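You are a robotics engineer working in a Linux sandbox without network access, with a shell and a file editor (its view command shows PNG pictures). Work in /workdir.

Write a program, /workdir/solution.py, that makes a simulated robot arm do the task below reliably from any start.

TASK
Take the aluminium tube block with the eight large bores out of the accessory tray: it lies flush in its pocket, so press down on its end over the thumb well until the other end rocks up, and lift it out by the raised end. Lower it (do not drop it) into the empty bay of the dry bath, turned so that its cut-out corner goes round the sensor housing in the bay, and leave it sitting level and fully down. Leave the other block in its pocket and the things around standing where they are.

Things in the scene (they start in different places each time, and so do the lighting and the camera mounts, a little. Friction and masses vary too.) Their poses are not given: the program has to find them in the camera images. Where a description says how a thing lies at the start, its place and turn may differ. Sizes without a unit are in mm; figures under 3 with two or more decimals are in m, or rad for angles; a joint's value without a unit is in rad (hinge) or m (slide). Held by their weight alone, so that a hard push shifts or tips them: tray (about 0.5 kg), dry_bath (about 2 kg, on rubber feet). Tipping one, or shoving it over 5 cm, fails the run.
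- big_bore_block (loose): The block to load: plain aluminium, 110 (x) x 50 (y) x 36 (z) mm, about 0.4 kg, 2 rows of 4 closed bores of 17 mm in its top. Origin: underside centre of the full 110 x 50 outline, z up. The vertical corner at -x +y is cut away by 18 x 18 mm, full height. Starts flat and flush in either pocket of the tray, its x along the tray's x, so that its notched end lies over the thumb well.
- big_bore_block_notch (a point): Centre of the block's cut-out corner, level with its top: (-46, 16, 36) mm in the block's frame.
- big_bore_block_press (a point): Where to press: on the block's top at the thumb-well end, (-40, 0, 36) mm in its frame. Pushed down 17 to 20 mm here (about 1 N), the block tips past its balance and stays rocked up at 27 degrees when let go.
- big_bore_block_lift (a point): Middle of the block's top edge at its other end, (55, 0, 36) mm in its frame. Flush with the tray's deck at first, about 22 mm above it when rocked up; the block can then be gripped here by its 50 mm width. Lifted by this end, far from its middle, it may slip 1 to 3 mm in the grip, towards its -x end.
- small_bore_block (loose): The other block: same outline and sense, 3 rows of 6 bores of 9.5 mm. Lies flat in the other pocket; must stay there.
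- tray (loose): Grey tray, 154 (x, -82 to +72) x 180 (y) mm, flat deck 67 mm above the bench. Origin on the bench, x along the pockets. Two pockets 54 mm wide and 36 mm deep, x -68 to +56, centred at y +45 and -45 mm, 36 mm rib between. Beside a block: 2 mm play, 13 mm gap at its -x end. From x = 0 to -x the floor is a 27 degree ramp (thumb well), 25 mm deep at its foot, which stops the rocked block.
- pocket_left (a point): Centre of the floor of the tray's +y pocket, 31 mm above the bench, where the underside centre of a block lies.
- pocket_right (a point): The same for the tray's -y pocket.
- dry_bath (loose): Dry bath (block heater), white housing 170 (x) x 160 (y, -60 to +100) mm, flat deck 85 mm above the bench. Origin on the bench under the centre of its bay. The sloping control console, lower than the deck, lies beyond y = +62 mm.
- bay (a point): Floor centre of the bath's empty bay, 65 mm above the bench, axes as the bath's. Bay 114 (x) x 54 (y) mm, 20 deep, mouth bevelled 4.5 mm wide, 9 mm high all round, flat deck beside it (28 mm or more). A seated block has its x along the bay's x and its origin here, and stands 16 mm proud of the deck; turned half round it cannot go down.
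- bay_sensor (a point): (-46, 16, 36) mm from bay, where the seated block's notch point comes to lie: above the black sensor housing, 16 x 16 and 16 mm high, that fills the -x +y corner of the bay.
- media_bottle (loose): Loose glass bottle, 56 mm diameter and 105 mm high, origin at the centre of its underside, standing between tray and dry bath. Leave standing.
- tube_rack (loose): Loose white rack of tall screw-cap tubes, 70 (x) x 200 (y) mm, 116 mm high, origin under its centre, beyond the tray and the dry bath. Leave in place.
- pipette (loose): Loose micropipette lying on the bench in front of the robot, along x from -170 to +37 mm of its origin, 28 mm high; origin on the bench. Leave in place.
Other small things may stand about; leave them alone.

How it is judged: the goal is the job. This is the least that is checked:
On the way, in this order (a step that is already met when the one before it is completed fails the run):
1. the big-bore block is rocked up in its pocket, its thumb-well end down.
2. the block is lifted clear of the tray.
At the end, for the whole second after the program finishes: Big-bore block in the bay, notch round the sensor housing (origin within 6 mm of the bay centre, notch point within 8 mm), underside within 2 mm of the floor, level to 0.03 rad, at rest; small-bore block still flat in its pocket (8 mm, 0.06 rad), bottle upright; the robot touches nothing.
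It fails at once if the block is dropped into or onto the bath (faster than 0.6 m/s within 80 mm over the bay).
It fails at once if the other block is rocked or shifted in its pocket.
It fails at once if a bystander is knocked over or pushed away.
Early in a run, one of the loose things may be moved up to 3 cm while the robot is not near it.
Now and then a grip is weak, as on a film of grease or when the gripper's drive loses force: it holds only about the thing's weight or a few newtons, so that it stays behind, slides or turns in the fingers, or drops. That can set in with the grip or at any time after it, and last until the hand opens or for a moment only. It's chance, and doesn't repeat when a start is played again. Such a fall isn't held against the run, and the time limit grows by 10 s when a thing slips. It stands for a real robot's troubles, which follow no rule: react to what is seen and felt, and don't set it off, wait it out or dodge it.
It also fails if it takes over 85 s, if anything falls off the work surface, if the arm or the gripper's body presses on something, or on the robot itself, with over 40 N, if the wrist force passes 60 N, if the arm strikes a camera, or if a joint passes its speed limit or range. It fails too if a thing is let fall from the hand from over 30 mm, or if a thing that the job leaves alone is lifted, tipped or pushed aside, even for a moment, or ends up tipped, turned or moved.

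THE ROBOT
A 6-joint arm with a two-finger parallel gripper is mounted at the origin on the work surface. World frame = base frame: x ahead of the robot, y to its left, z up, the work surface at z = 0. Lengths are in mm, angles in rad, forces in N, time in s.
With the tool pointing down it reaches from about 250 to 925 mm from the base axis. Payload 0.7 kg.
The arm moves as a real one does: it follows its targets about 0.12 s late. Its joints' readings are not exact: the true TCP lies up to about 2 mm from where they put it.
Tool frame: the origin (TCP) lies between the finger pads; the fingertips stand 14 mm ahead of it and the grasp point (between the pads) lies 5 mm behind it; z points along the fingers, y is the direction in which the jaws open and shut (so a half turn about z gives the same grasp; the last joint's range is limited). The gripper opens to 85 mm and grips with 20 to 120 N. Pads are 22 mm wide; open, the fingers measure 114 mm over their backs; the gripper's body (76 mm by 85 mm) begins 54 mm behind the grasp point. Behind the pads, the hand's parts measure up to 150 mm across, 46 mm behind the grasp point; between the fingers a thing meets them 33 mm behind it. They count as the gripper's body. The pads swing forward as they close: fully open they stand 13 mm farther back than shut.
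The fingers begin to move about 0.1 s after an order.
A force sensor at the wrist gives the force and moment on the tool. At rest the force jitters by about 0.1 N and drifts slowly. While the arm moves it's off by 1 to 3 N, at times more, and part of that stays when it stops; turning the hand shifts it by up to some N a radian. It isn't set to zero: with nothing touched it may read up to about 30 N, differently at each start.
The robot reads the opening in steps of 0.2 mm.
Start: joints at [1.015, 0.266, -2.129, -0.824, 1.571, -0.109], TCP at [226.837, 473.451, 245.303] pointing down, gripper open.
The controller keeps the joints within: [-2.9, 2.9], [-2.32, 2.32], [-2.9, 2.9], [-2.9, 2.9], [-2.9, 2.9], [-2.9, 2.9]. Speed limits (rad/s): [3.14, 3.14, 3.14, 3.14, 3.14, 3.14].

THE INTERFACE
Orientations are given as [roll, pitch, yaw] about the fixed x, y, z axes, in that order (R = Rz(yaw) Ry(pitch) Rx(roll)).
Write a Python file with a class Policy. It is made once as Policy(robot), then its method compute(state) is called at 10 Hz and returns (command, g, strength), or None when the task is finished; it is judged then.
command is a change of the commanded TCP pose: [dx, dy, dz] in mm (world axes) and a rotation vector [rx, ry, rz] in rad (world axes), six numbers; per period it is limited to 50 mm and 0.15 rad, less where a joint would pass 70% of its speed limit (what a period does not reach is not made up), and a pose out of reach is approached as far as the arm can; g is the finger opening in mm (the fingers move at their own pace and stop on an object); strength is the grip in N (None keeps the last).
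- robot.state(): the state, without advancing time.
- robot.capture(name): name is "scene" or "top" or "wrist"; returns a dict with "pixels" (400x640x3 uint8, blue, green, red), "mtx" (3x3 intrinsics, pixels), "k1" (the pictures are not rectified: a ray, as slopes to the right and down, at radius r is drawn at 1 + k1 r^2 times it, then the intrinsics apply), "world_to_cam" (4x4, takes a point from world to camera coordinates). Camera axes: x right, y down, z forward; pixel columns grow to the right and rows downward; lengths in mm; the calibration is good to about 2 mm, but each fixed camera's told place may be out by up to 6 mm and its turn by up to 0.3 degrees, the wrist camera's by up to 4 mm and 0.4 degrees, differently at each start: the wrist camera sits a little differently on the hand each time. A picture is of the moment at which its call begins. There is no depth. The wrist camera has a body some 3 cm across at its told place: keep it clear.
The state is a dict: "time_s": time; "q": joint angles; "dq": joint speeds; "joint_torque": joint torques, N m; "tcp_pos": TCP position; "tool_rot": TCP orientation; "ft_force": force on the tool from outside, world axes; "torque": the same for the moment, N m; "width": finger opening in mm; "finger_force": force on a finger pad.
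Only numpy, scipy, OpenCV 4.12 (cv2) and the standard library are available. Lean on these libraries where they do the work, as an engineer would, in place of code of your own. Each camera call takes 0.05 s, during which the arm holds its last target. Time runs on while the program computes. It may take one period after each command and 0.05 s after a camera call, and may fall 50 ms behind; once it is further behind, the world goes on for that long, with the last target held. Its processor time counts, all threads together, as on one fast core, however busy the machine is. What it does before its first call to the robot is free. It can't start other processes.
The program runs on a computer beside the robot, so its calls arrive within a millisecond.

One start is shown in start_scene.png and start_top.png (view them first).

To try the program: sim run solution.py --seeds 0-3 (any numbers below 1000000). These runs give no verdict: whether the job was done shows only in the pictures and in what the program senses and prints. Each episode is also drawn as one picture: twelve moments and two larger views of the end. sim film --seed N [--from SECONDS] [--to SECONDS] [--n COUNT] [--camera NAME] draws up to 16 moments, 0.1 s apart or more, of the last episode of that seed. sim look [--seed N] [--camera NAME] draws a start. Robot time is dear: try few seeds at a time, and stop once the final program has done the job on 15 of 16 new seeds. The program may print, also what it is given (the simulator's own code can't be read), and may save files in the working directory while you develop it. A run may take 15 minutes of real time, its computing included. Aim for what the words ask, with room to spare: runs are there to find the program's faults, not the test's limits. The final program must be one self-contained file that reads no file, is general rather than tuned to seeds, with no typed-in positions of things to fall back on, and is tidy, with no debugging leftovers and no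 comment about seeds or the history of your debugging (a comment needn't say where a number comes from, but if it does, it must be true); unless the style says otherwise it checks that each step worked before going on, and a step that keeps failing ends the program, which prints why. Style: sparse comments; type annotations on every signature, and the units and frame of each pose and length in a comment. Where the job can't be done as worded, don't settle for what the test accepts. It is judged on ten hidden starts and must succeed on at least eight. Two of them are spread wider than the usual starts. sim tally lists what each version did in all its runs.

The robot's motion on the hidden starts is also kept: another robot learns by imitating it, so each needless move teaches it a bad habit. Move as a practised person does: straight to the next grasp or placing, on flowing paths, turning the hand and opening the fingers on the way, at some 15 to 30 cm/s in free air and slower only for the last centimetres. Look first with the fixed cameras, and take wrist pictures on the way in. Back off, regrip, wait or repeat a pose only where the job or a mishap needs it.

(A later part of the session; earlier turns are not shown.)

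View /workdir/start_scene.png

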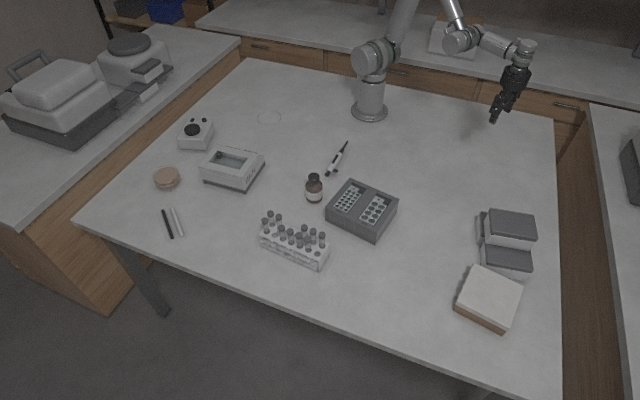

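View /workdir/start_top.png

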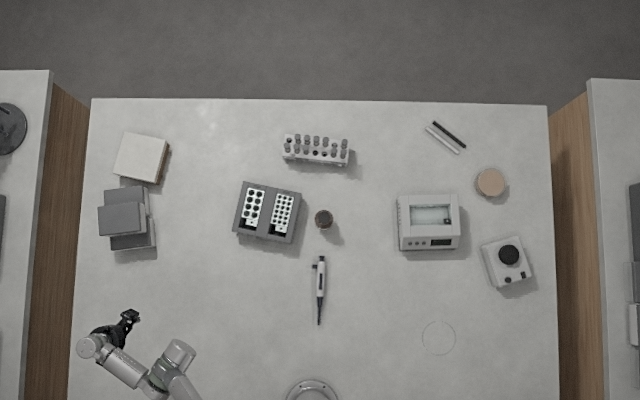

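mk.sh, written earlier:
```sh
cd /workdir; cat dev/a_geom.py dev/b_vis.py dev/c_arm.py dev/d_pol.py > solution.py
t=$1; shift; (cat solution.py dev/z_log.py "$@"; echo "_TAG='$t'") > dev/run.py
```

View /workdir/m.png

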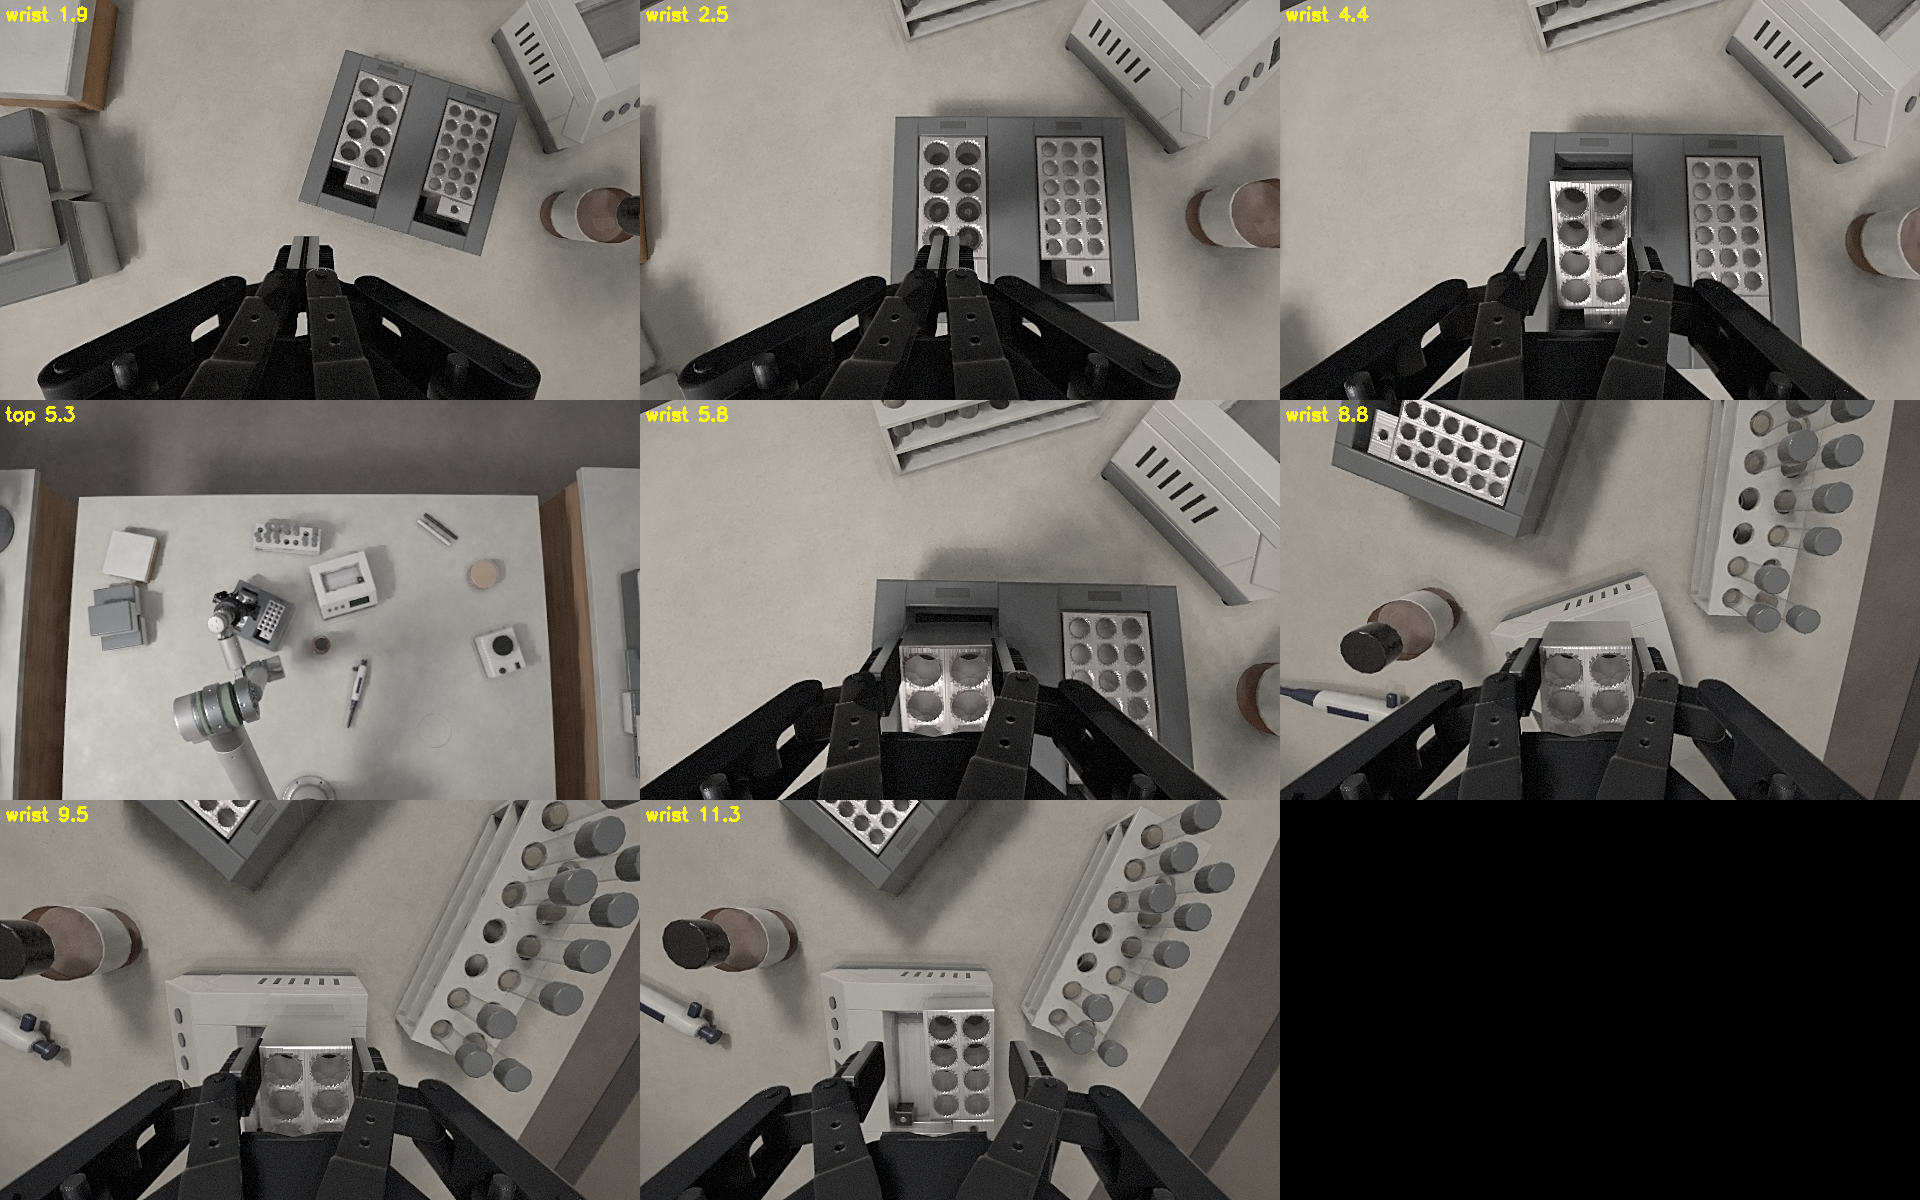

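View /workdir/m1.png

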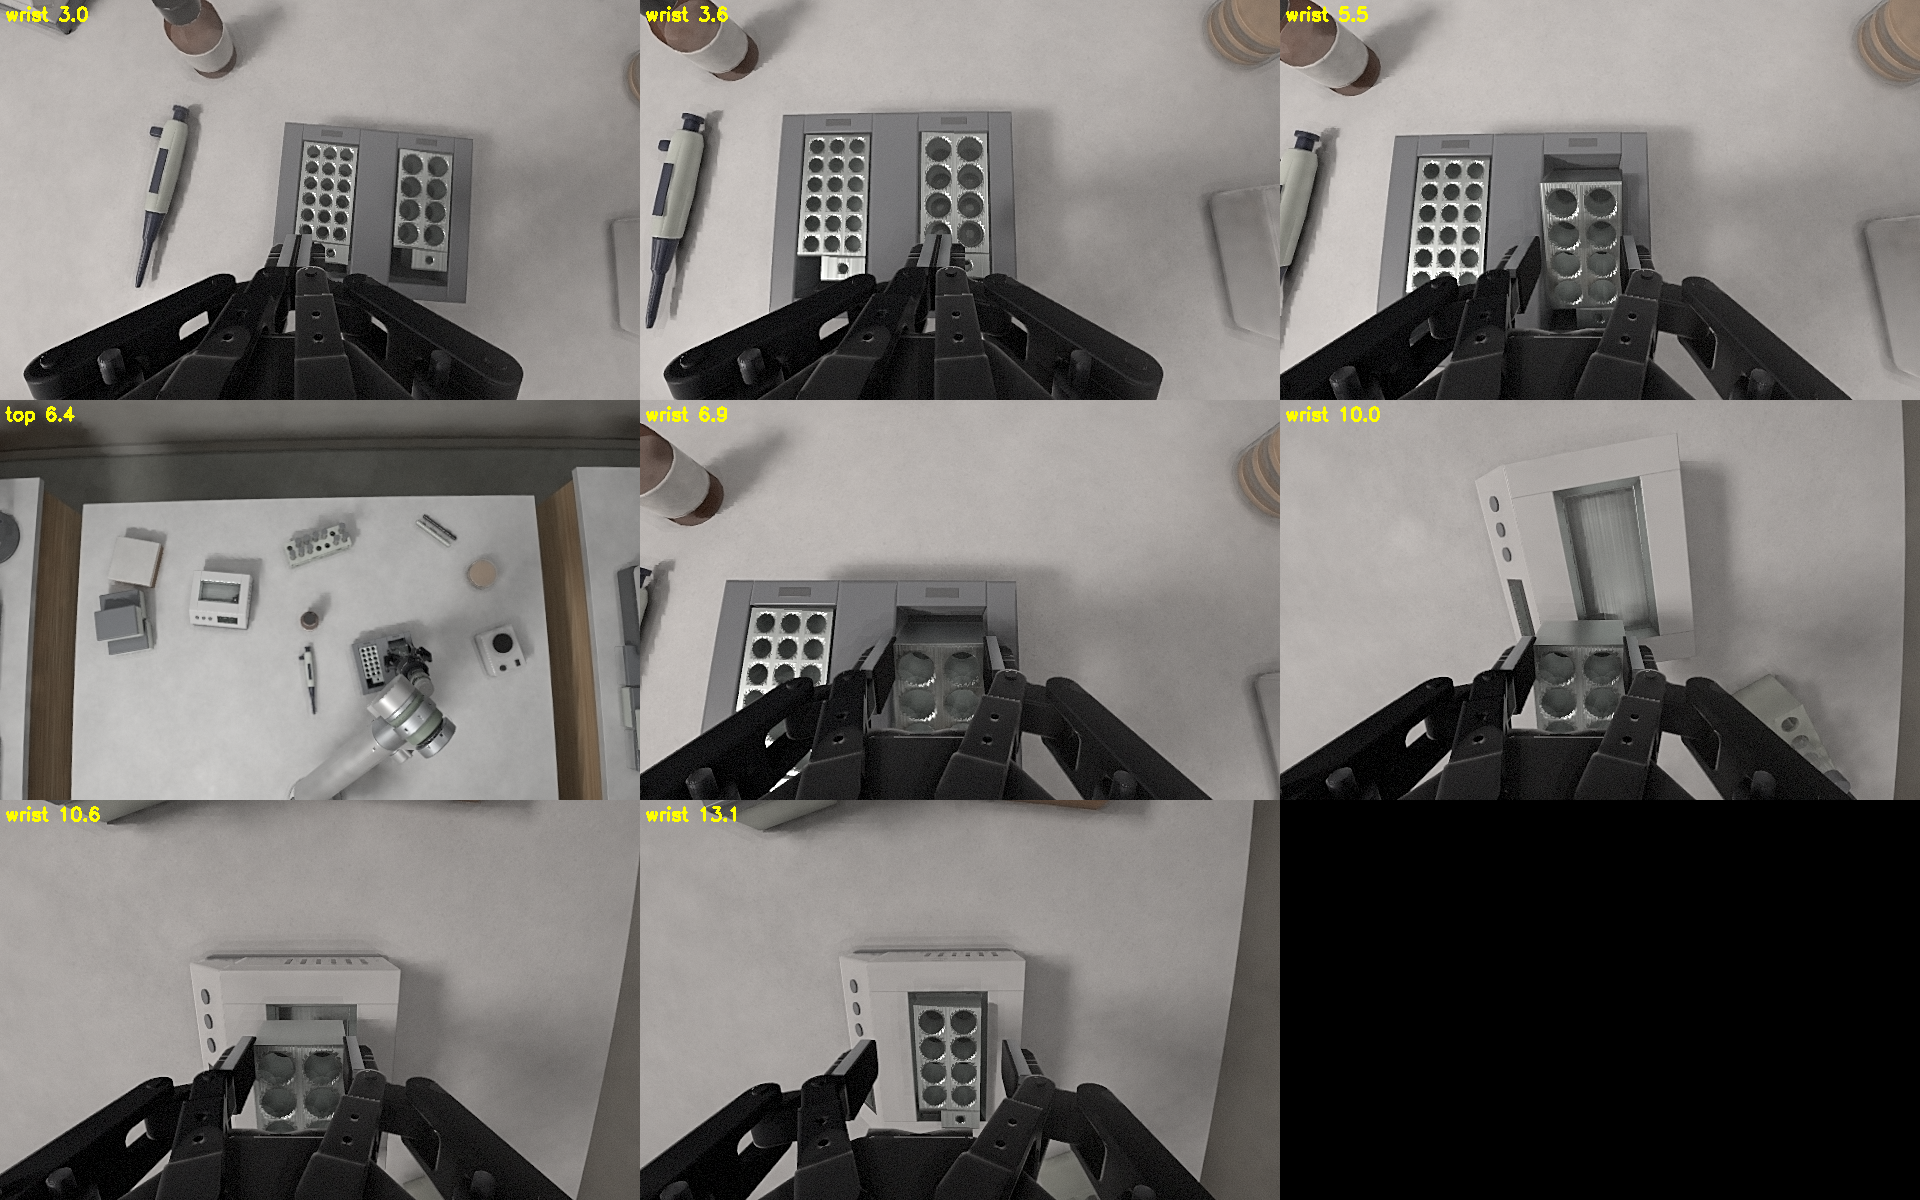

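```bash
cd /workdir; python3 - <<'E'
s=open('dev/d_pol.py').read()
a=s.index('        bath, s = match(View(self.robot.capture("top"))');b=s.index('        arm.opening = 66\n        yield from arm.run(-4)')
s=s[:a]+'''        top = View(self.robot.capture("top"))
        self.robot.capture("scene")
        bath, s = match(top, BATH_DRAWING, 80, bath)
        b2, s2 = fit(top, BATH_EDGES, bath, (4, 4, .1, .001, .001, .04), (2, 1.5, 1.5))
        t2, s3 = search_bench(top, TRAY_EDGES, tray, 15)
        note("bath", bath, s, b2, s2, t2, s3)
        bath = pose(*(tray - t2)[:2, 3]) @ b2
        note("bath*", bath)
        yield from arm.run(-1)
        arm.aim(tray @ pose(3, y, 31 + 75, pitch=-ROCK) @ grip, 130)
        lost = lambda: arm.width < 38
        if (yield from arm.run(4, lost)): return (yield from self.lost())
        self.wrist()
        arm.aim(tray @ pose(-5, y, 130) @ grip, 150)
        if (yield from arm.run(arm.remaining() - 3, lost)): return (yield from self.lost())
        arm.aim(bath @ pose(z=130) @ grip)
        if (yield from arm.run(1, lost)): return (yield from self.lost())
        for z, v, r in ((95, 120, 12), (63.5, 45, 6)):
            view = self.wrist()
            b, s = fit(view, BLOCK_EDGES, arm.hand @ inv(grip), (2, 2, 2, .02, .05, .02))
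            grip = inv(b) @ arm.hand
            note("held", grip @ DOWN, s)
            if s < .5: return (yield from self.lost())
            view.hide(apply(b, BLOCK_CORNERS))
            bath, s = search_bench(view, BATH_EDGES, bath, r)
            note("bath", bath, s)
            arm.aim(bath @ pose(z=z) @ grip, v, 4)
            f0 = arm.force
            yield from arm.run(1 if z > 70 else -2, lambda: arm.force[2] - f0[2] > 6)
'''+s[b:]+'''
    def lost(self):
        note("LOST")
        arm = self.arm
        self.wrist()
        arm.aim(pose(z=200 - arm.goal[2, 3]) @ arm.goal)
        yield from arm.run(-2)
        for n in ("wrist", "top", "scene"):
            self.robot.capture(n)
'''
open('dev/d_pol.py','w').write(s)
E
sh dev/mk.sh b; sim run dev/run.py --seeds 2-11 | grep -v drawn
```

```text
seed 2: ran (12.33 s, 0.18 s of it while the program computed)
  peaks (forces smoothed over 0.04 s; joint_speed as a share of its limit): {'wrist_N': 5.25, 'joint_speed': 0.43}
  printed:
    0.0 start 0.80 [534. 228.   0.   0.   0.   0.] 0.66 -45 [ 638. -168.    0.    0.    0.   60.] 0.72
    1.8 tray [527.6 226.8  -1.5   0.   -0.    1.9] 0.89 (0.89 0.70)
    2.4 tray [526.9 228.3  -2.3   0.   -0.    2.1] 0.93
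    4.4 rocked [  1.7 -45.4  31.8  -0.3 -27.2   0.8] 0.87 [528.9 227.9  -0.5   0.   -0.1   2.8] 0.99
    5.3 bath [ 654. -156.    0.    0.    0.   60.] 0.73 [ 654.2 -155.5   -0.     0.    -0.    59.5] 1.00 [534.9 231.7  -2.4   0.   -0.    2.6] 0.84
    5.3 bath* [ 646.2 -158.9   -0.     0.    -0.    59.5]
    8.0 held [45.7 -0.4 36.3  0.4  0.3 -0.2] 0.70
    8.0 bath [ 647.8 -157.7   -0.5    0.    -0.    59.7] 0.89
    8.5 held [45.9 -0.4 36.7  0.6  0.9 -0.1] 0.69
    8.5 bath [ 647.6 -157.1   -1.2    0.    -0.    59.7] 0.86
    11.0 seated [ 1.2 -0.9 65.8 -0.1 -1.  -0.2] 0.88
    log data/run_b_56.pkl
seed 3: ran (13.61 s, 0.16 s of it while the program computed)
  peaks (forces smoothed over 0.04 s; joint_speed as a share of its limit): {'wrist_N': 5.87, 'joint_speed': 0.41}
  printed:
    0.0 start 0.75 [ 566. -176.    0.    0.    0.    0.] 0.55 45 [586. 232.   0.   0.   0.  70.] 0.63
    2.8 tray [ 566.6 -173.    -1.6   -0.     0.    -2.6] 0.93 (0.85 0.57)
    3.4 tray [ 566.5 -172.3   -1.7   -0.     0.    -2.7] 0.95
    5.4 rocked [ -1.1  45.   31.2  -0.3 -27.1   0.4] 0.78 [ 566.8 -172.3   -1.7   -0.    -0.    -2.8] 0.94
    6.3 bath [610. 224.   0.   0.   0.  68.] 0.68 [607.7 224.3  -0.   -0.    0.   66.9] 1.00 [ 566.8 -176.7   -1.6   -0.     0.    -2.5] 0.86
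    6.3 bath* [607.4 228.7  -0.   -0.    0.   66.9]
    9.3 held [45.6 -0.2 37.3  0.1  0.7 -0.1] 0.71
    9.3 bath [607.7 229.   -0.5  -0.   -0.   66.6] 0.68
    9.8 held [45.8 -0.3 37.7  0.1  1.   0. ] 0.80
    9.8 bath [607.1 228.8  -0.7  -0.    0.   66.1] 0.86
    12.3 seated [ 1.7 -0.4 65.9  0.3 -0.5  0.1] 0.88
    log data/run_b_688.pkl
seed 4: ran (12.41 s, 0.16 s of it while the program computed)
  peaks (forces smoothed over 0.04 s; joint_speed as a share of its limit): {'wrist_N': 7.0, 'joint_speed': 0.45}
  printed:
    0.0 start 0.68 [566. 152.   0.   0.   0. -15.] 0.77 -45 [ 606. -300.    0.    0.    0.   70.] 0.62
    2.0 tray [570.7 153.6   0.1   0.    0.  -13.9] 1.00 (0.80 0.59)
    2.6 tray [570.3 153.2   0.3   0.    0.  -13.9] 1.00
    4.5 rocked [ -0.1 -44.8  30.1  -0.1 -23.5   0.7] 0.88 [571.1 152.9   0.5   0.    0.  -13.4] 0.98
    5.4 bath [ 626. -312.    0.    0.    0.   68.] 0.66 [ 624.6 -311.4   -0.     0.    -0.    67.4] 0.92 [566.9 152.7   0.1   0.    0.  -13.9] 0.89
    5.4 bath* [ 628.1 -310.9   -0.     0.    -0.    67.4]
    8.3 held [45.  -0.1 36.8 -0.4  0.1  0.3] 0.79
    8.3 bath [ 630.7 -313.4   -0.1    0.    -0.    67.1] 0.67
    8.8 held [45.3 -0.2 37.4 -0.3  0.1 -0.1] 0.89
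    8.8 bath [ 631.3 -313.    -0.3    0.    -0.    67.6] 0.83
    11.1 seated [ 1.8 -0.6 66.5  0.3 -2.1  0.1] 0.92
    log data/run_b_1702.pkl
seed 5: ran (13.8 s, 0.15 s of it while the program computed)
  peaks (forces smoothed over 0.04 s; joint_speed as a share of its limit): {'wrist_N': 5.68, 'joint_speed': 0.4}
  printed:
    0.0 start 0.80 [ 434. -268.    0.    0.    0.    0.] 0.77 45 [522. 160.   0.   0.   0.  60.] 0.67
    2.9 tray [ 433.6 -271.4   -0.6    0.    -0.    -2.4] 0.96 (0.80 0.55)
    3.5 tray [ 433.5 -271.4   -0.5    0.    -0.    -2.5] 1.00
    5.3 rocked [  0.9  43.9  30.4  -0.2 -26.   -0.1] 0.80 [ 434.9 -271.9   -0.6    0.    -0.    -2.9] 1.00
    6.3 bath [494. 172.   0.   0.   0.  60.] 0.63 [493.7 172.2  -0.   -0.    0.   58.8] 0.99 [ 445.5 -270.7   -0.6    0.    -0.    -3.3] 0.74
    6.3 bath* [481.8 171.5  -0.   -0.    0.   58.8]
    9.3 held [45.5 -0.1 37.3  0.4  0.1 -0.4] 0.77
    9.3 bath [495.3 172.5  -0.3  -0.    0.   58.5] 0.92
    10.0 held [46.  -0.2 38.1  0.6 -0.2 -0. ] 0.77
    10.0 bath [495.1 172.5  -0.4  -0.    0.   58.4] 0.70
    12.4 seated [ 2.4 -0.  64.9  0.1 -1.5 -0.3] 0.84
    log data/run_b_347.pkl
seed 6: ran (10.12 s, 0.17 s of it while the program computed)
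  peaks (forces smoothed over 0.04 s; joint_speed as a share of its limit): {'wrist_N': 5.33, 'joint_speed': 0.47}
  printed:
    0.0 start 0.75 [530. 216.   0.   0.   0.  20.] 0.83 -45 [ 526. -116.    0.    0.    0.   80.] 0.72
    1.9 tray [532.3 219.1   0.1   0.   -0.   17.8] 1.00 (0.83 0.70)
    2.5 tray [532.4 218.9   0.4   0.   -0.   17.8] 1.00
    4.4 rocked [  0.4 -44.4  31.1  -0.7 -27.4   0.5] 0.75 [533.1 219.4   0.3   0.   -0.   18.1] 0.98
    5.3 bath [ 550. -120.    0.    0.    0.   78.] 0.69 [ 547.  -120.2   -0.     0.    -0.    78.5] 0.97 [530.7 216.1   0.3   0.   -0.   18.3] 0.88
    5.3 bath* [ 548.7 -117.4   -0.     0.    -0.    78.5]
    7.8 held [44.6 -0.1 36.6 -0.6  0.8  0.2] 0.48
    7.8 LOST
    log data/run_b_778.pkl
seed 7: ran (13.5 s, 0.15 s of it while the program computed)
  peaks (forces smoothed over 0.04 s; joint_speed as a share of its limit): {'wrist_N': 8.76, 'joint_speed': 0.5}
  printed:
    0.0 start 0.68 [ 470. -100.    0.    0.    0.    0.] 0.76 45 [594. 180.   0.   0.   0. 115.] 0.66
    2.4 tray [469.5 -99.2  -0.4  -0.1   0.1  -2.7] 0.90 (0.85 0.56)
    3.0 tray [468.4 -98.5   0.4  -0.1   0.1  -2.4] 1.00
    4.8 rocked [ -0.2  45.4  30.    0.  -24.9   0.1] 0.88 [468.8 -98.5   0.4  -0.1   0.1  -2.6] 1.00
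    5.8 bath [582. 172.   0.   0.   0. 113.] 0.67 [581.6 170.2  -0.    0.    0.  112.2] 0.94 [ 468.1 -101.5    0.3   -0.1    0.1   -2. ] 0.79
    5.8 bath* [581.9 173.2  -0.    0.    0.  112.2]
    9.2 held [45.4  0.1 37.1 -0.1 -0.  -0.2] 0.80
    9.2 bath [583.3 172.5   0.   -0.   -0.  112. ] 0.85
    9.7 held [45.5 -0.2 37.1  0.1  0.5 -0.5] 0.82
    9.7 bath [582.7 172.5   0.6  -0.   -0.  112.1] 0.78
    12.2 seated [ 1.3 -0.5 65.5  0.2 -1.2 -0.5] 0.95
    log data/run_b_408.pkl
seed 8: ran (13.01 s, 0.16 s of it while the program computed)
  peaks (forces smoothed over 0.04 s; joint_speed as a share of its limit): {'wrist_N': 5.12, 'joint_speed': 0.37}
  printed:
    0.0 start 0.78 [518. 312.   0.   0.   0.  35.] 0.72 45 [ 294. -160.    0.    0.    0.  -95.] 0.73
    1.4 tray [518.1 311.9  -0.8   0.1  -0.   33. ] 0.94 (0.92 0.61)
    2.0 tray [517.  313.   -0.8   0.1  -0.   33.2] 0.95
    4.0 rocked [ -0.3  45.4  30.6  -0.2 -27.2   0.1] 0.81 [517.1 313.7   0.1   0.1  -0.   33. ] 0.99
    4.9 bath [ 310. -160.    0.    0.    0.  -93.] 0.71 [ 311.1 -159.9   -0.    -0.    -0.   -94.6] 0.08 [518.6 311.3  -0.8   0.1  -0.   33.4] 0.86
    4.9 bath* [ 309.5 -158.2   -0.    -0.    -0.   -94.6]
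    8.6 held [46.3 -0.1 37.6  0.4  0.4  0.4] 0.78
    8.6 bath [ 325.9 -160.6    0.    -0.     0.   -98.8] 0.24
    9.1 held [46.9 -0.3 38.6  0.4  0.4  0.3] 0.70
    9.1 bath [ 332.5 -151.3    0.1   -0.    -0.   -97.2] 0.24
    11.7 seated [-2.4  0.8 64.3  0.7  2.2 -1.2] 0.36
    log data/run_b_24.pkl
seed 9: ran (14.4 s, 0.15 s of it while the program computed)
  peaks (forces smoothed over 0.04 s; joint_speed as a share of its limit): {'wrist_N': 4.89, 'joint_speed': 0.37}
  printed:
    0.0 start 0.77 [ 610. -208.    0.    0.    0.   -5.] 0.75 -45 [650. 104.   0.   0.   0. 120.] 0.74
    3.1 tray [ 604.4 -212.6   -0.2   -0.    -0.    -4.8] 1.00 (0.80 0.67)
    3.8 tray [ 603.6 -211.6   -1.3   -0.    -0.    -4.5] 1.00
    5.8 rocked [  0.9 -44.5  31.6  -0.3 -28.3   0.4] 0.77 [ 604.7 -211.6   -1.2   -0.1   -0.    -4.3] 0.97
    6.7 bath [670. 112.   0.   0.   0. 118.] 0.72 [668.7 111.9  -0.    0.    0.  118.7] 1.00 [ 609.6 -209.7   -1.4   -0.    -0.    -4.3] 0.79
    6.7 bath* [662.8 110.   -0.    0.    0.  118.7]
    10.2 held [46.9 -0.1 38.7  0.1 -0.4  0. ] 0.77
    10.2 bath [662.  110.1  -1.5   0.    0.  118.5] 0.87
    10.7 held [47.3 -0.1 39.3 -0.1 -0.1  0.1] 0.78
    10.7 bath [661.8 109.6  -2.6  -0.    0.  118.5] 0.74
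    13.1 seated [ 2.5 -1.3 66.7 -0.5 -2.2  0.1] 0.90
    log data/run_b_767.pkl
seed 10: ran (12.82 s, 0.17 s of it while the program computed)
  peaks (forces smoothed over 0.04 s; joint_speed as a share of its limit): {'wrist_N': 10.09, 'joint_speed': 0.46}
  printed:
    0.0 start 0.77 [518. 172.   0.   0.   0. -10.] 0.60 -45 [ 482. -328.    0.    0.    0.  115.] 0.61
    1.9 tray [517.5 169.6   0.2   0.   -0.   -8. ] 0.97 (0.90 0.64)
    2.5 tray [516.9 169.4  -0.1   0.   -0.1  -8.4] 0.95
    4.5 rocked [  1.4 -45.2  30.8  -0.1 -23.7   1. ] 0.82 [518.1 168.8   0.3   0.   -0.1  -7.5] 0.91
    5.4 bath [ 490. -348.    0.    0.    0.  113.] 0.64 [ 488.8 -350.3   -0.    -0.     0.   113.6] 0.98 [517.3 169.6  -0.2   0.   -0.1  -7.7] 0.81
    5.4 bath* [ 488.4 -350.5   -0.    -0.     0.   113.6]
    8.9 held [45.4 -0.5 38.9  0.3 -1.  -0.8] 0.75
    8.9 bath [ 490.2 -354.5    0.2   -0.    -0.   113.4] 0.86
    9.4 held [45.7 -0.9 39.4  0.9 -0.5 -0.9] 0.70
    9.4 bath [ 490.3 -354.2   -0.2   -0.    -0.   113.4] 0.70
    11.5 seated [ 2.5  1.1 66.3 -0.  -3.  -0.7] 0.89
    log data/run_b_481.pkl
seed 11: ran (12.7 s, 0.15 s of it while the program computed)
  peaks (forces smoothed over 0.04 s; joint_speed as a share of its limit): {'wrist_N': 5.87, 'joint_speed': 0.52}
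  printed:
    0.0 start 0.80 [494. 332.   0.   0.   0. -30.] 0.71 -45 [ 622. -180.    0.    0.    0.   65.] 0.69
    1.9 tray [502.6 330.8  -1.9   0.    0.1 -29.3] 0.94 (0.94 0.61)
    2.5 tray [501.3 332.3  -2.2   0.    0.1 -29.3] 1.00
    4.5 rocked [ -0.  -44.1  32.2  -0.3 -26.1   0.6] 0.81 [502.5 331.9  -0.8  -0.    0.1 -29.3] 0.97
    5.4 bath [ 614. -152.    0.    0.    0.   65.] 0.70 [ 613.7 -151.9   -0.     0.    -0.    64.6] 0.99 [494.1 331.7  -2.2   0.    0.1 -28.7] 0.78
    5.4 bath* [ 620.9 -151.4   -0.     0.    -0.    64.6]
    8.3 held [46.8 -0.1 35.7  0.4  1.1 -0.1] 0.82
    8.3 bath [ 622.6 -153.6    0.1   -0.    -0.    64.3] 0.82
    8.9 held [47.2 -0.2 36.5  0.4  1.4 -0.2] 0.84
    8.9 bath [ 621.9 -151.9   -0.6    0.     0.    64.5] 0.71
    11.3 seated [ 0.8 -0.9 64.9 -0.4 -0.7 -0.2] 0.95
    log data/run_b_1143.pkl
10 run
```

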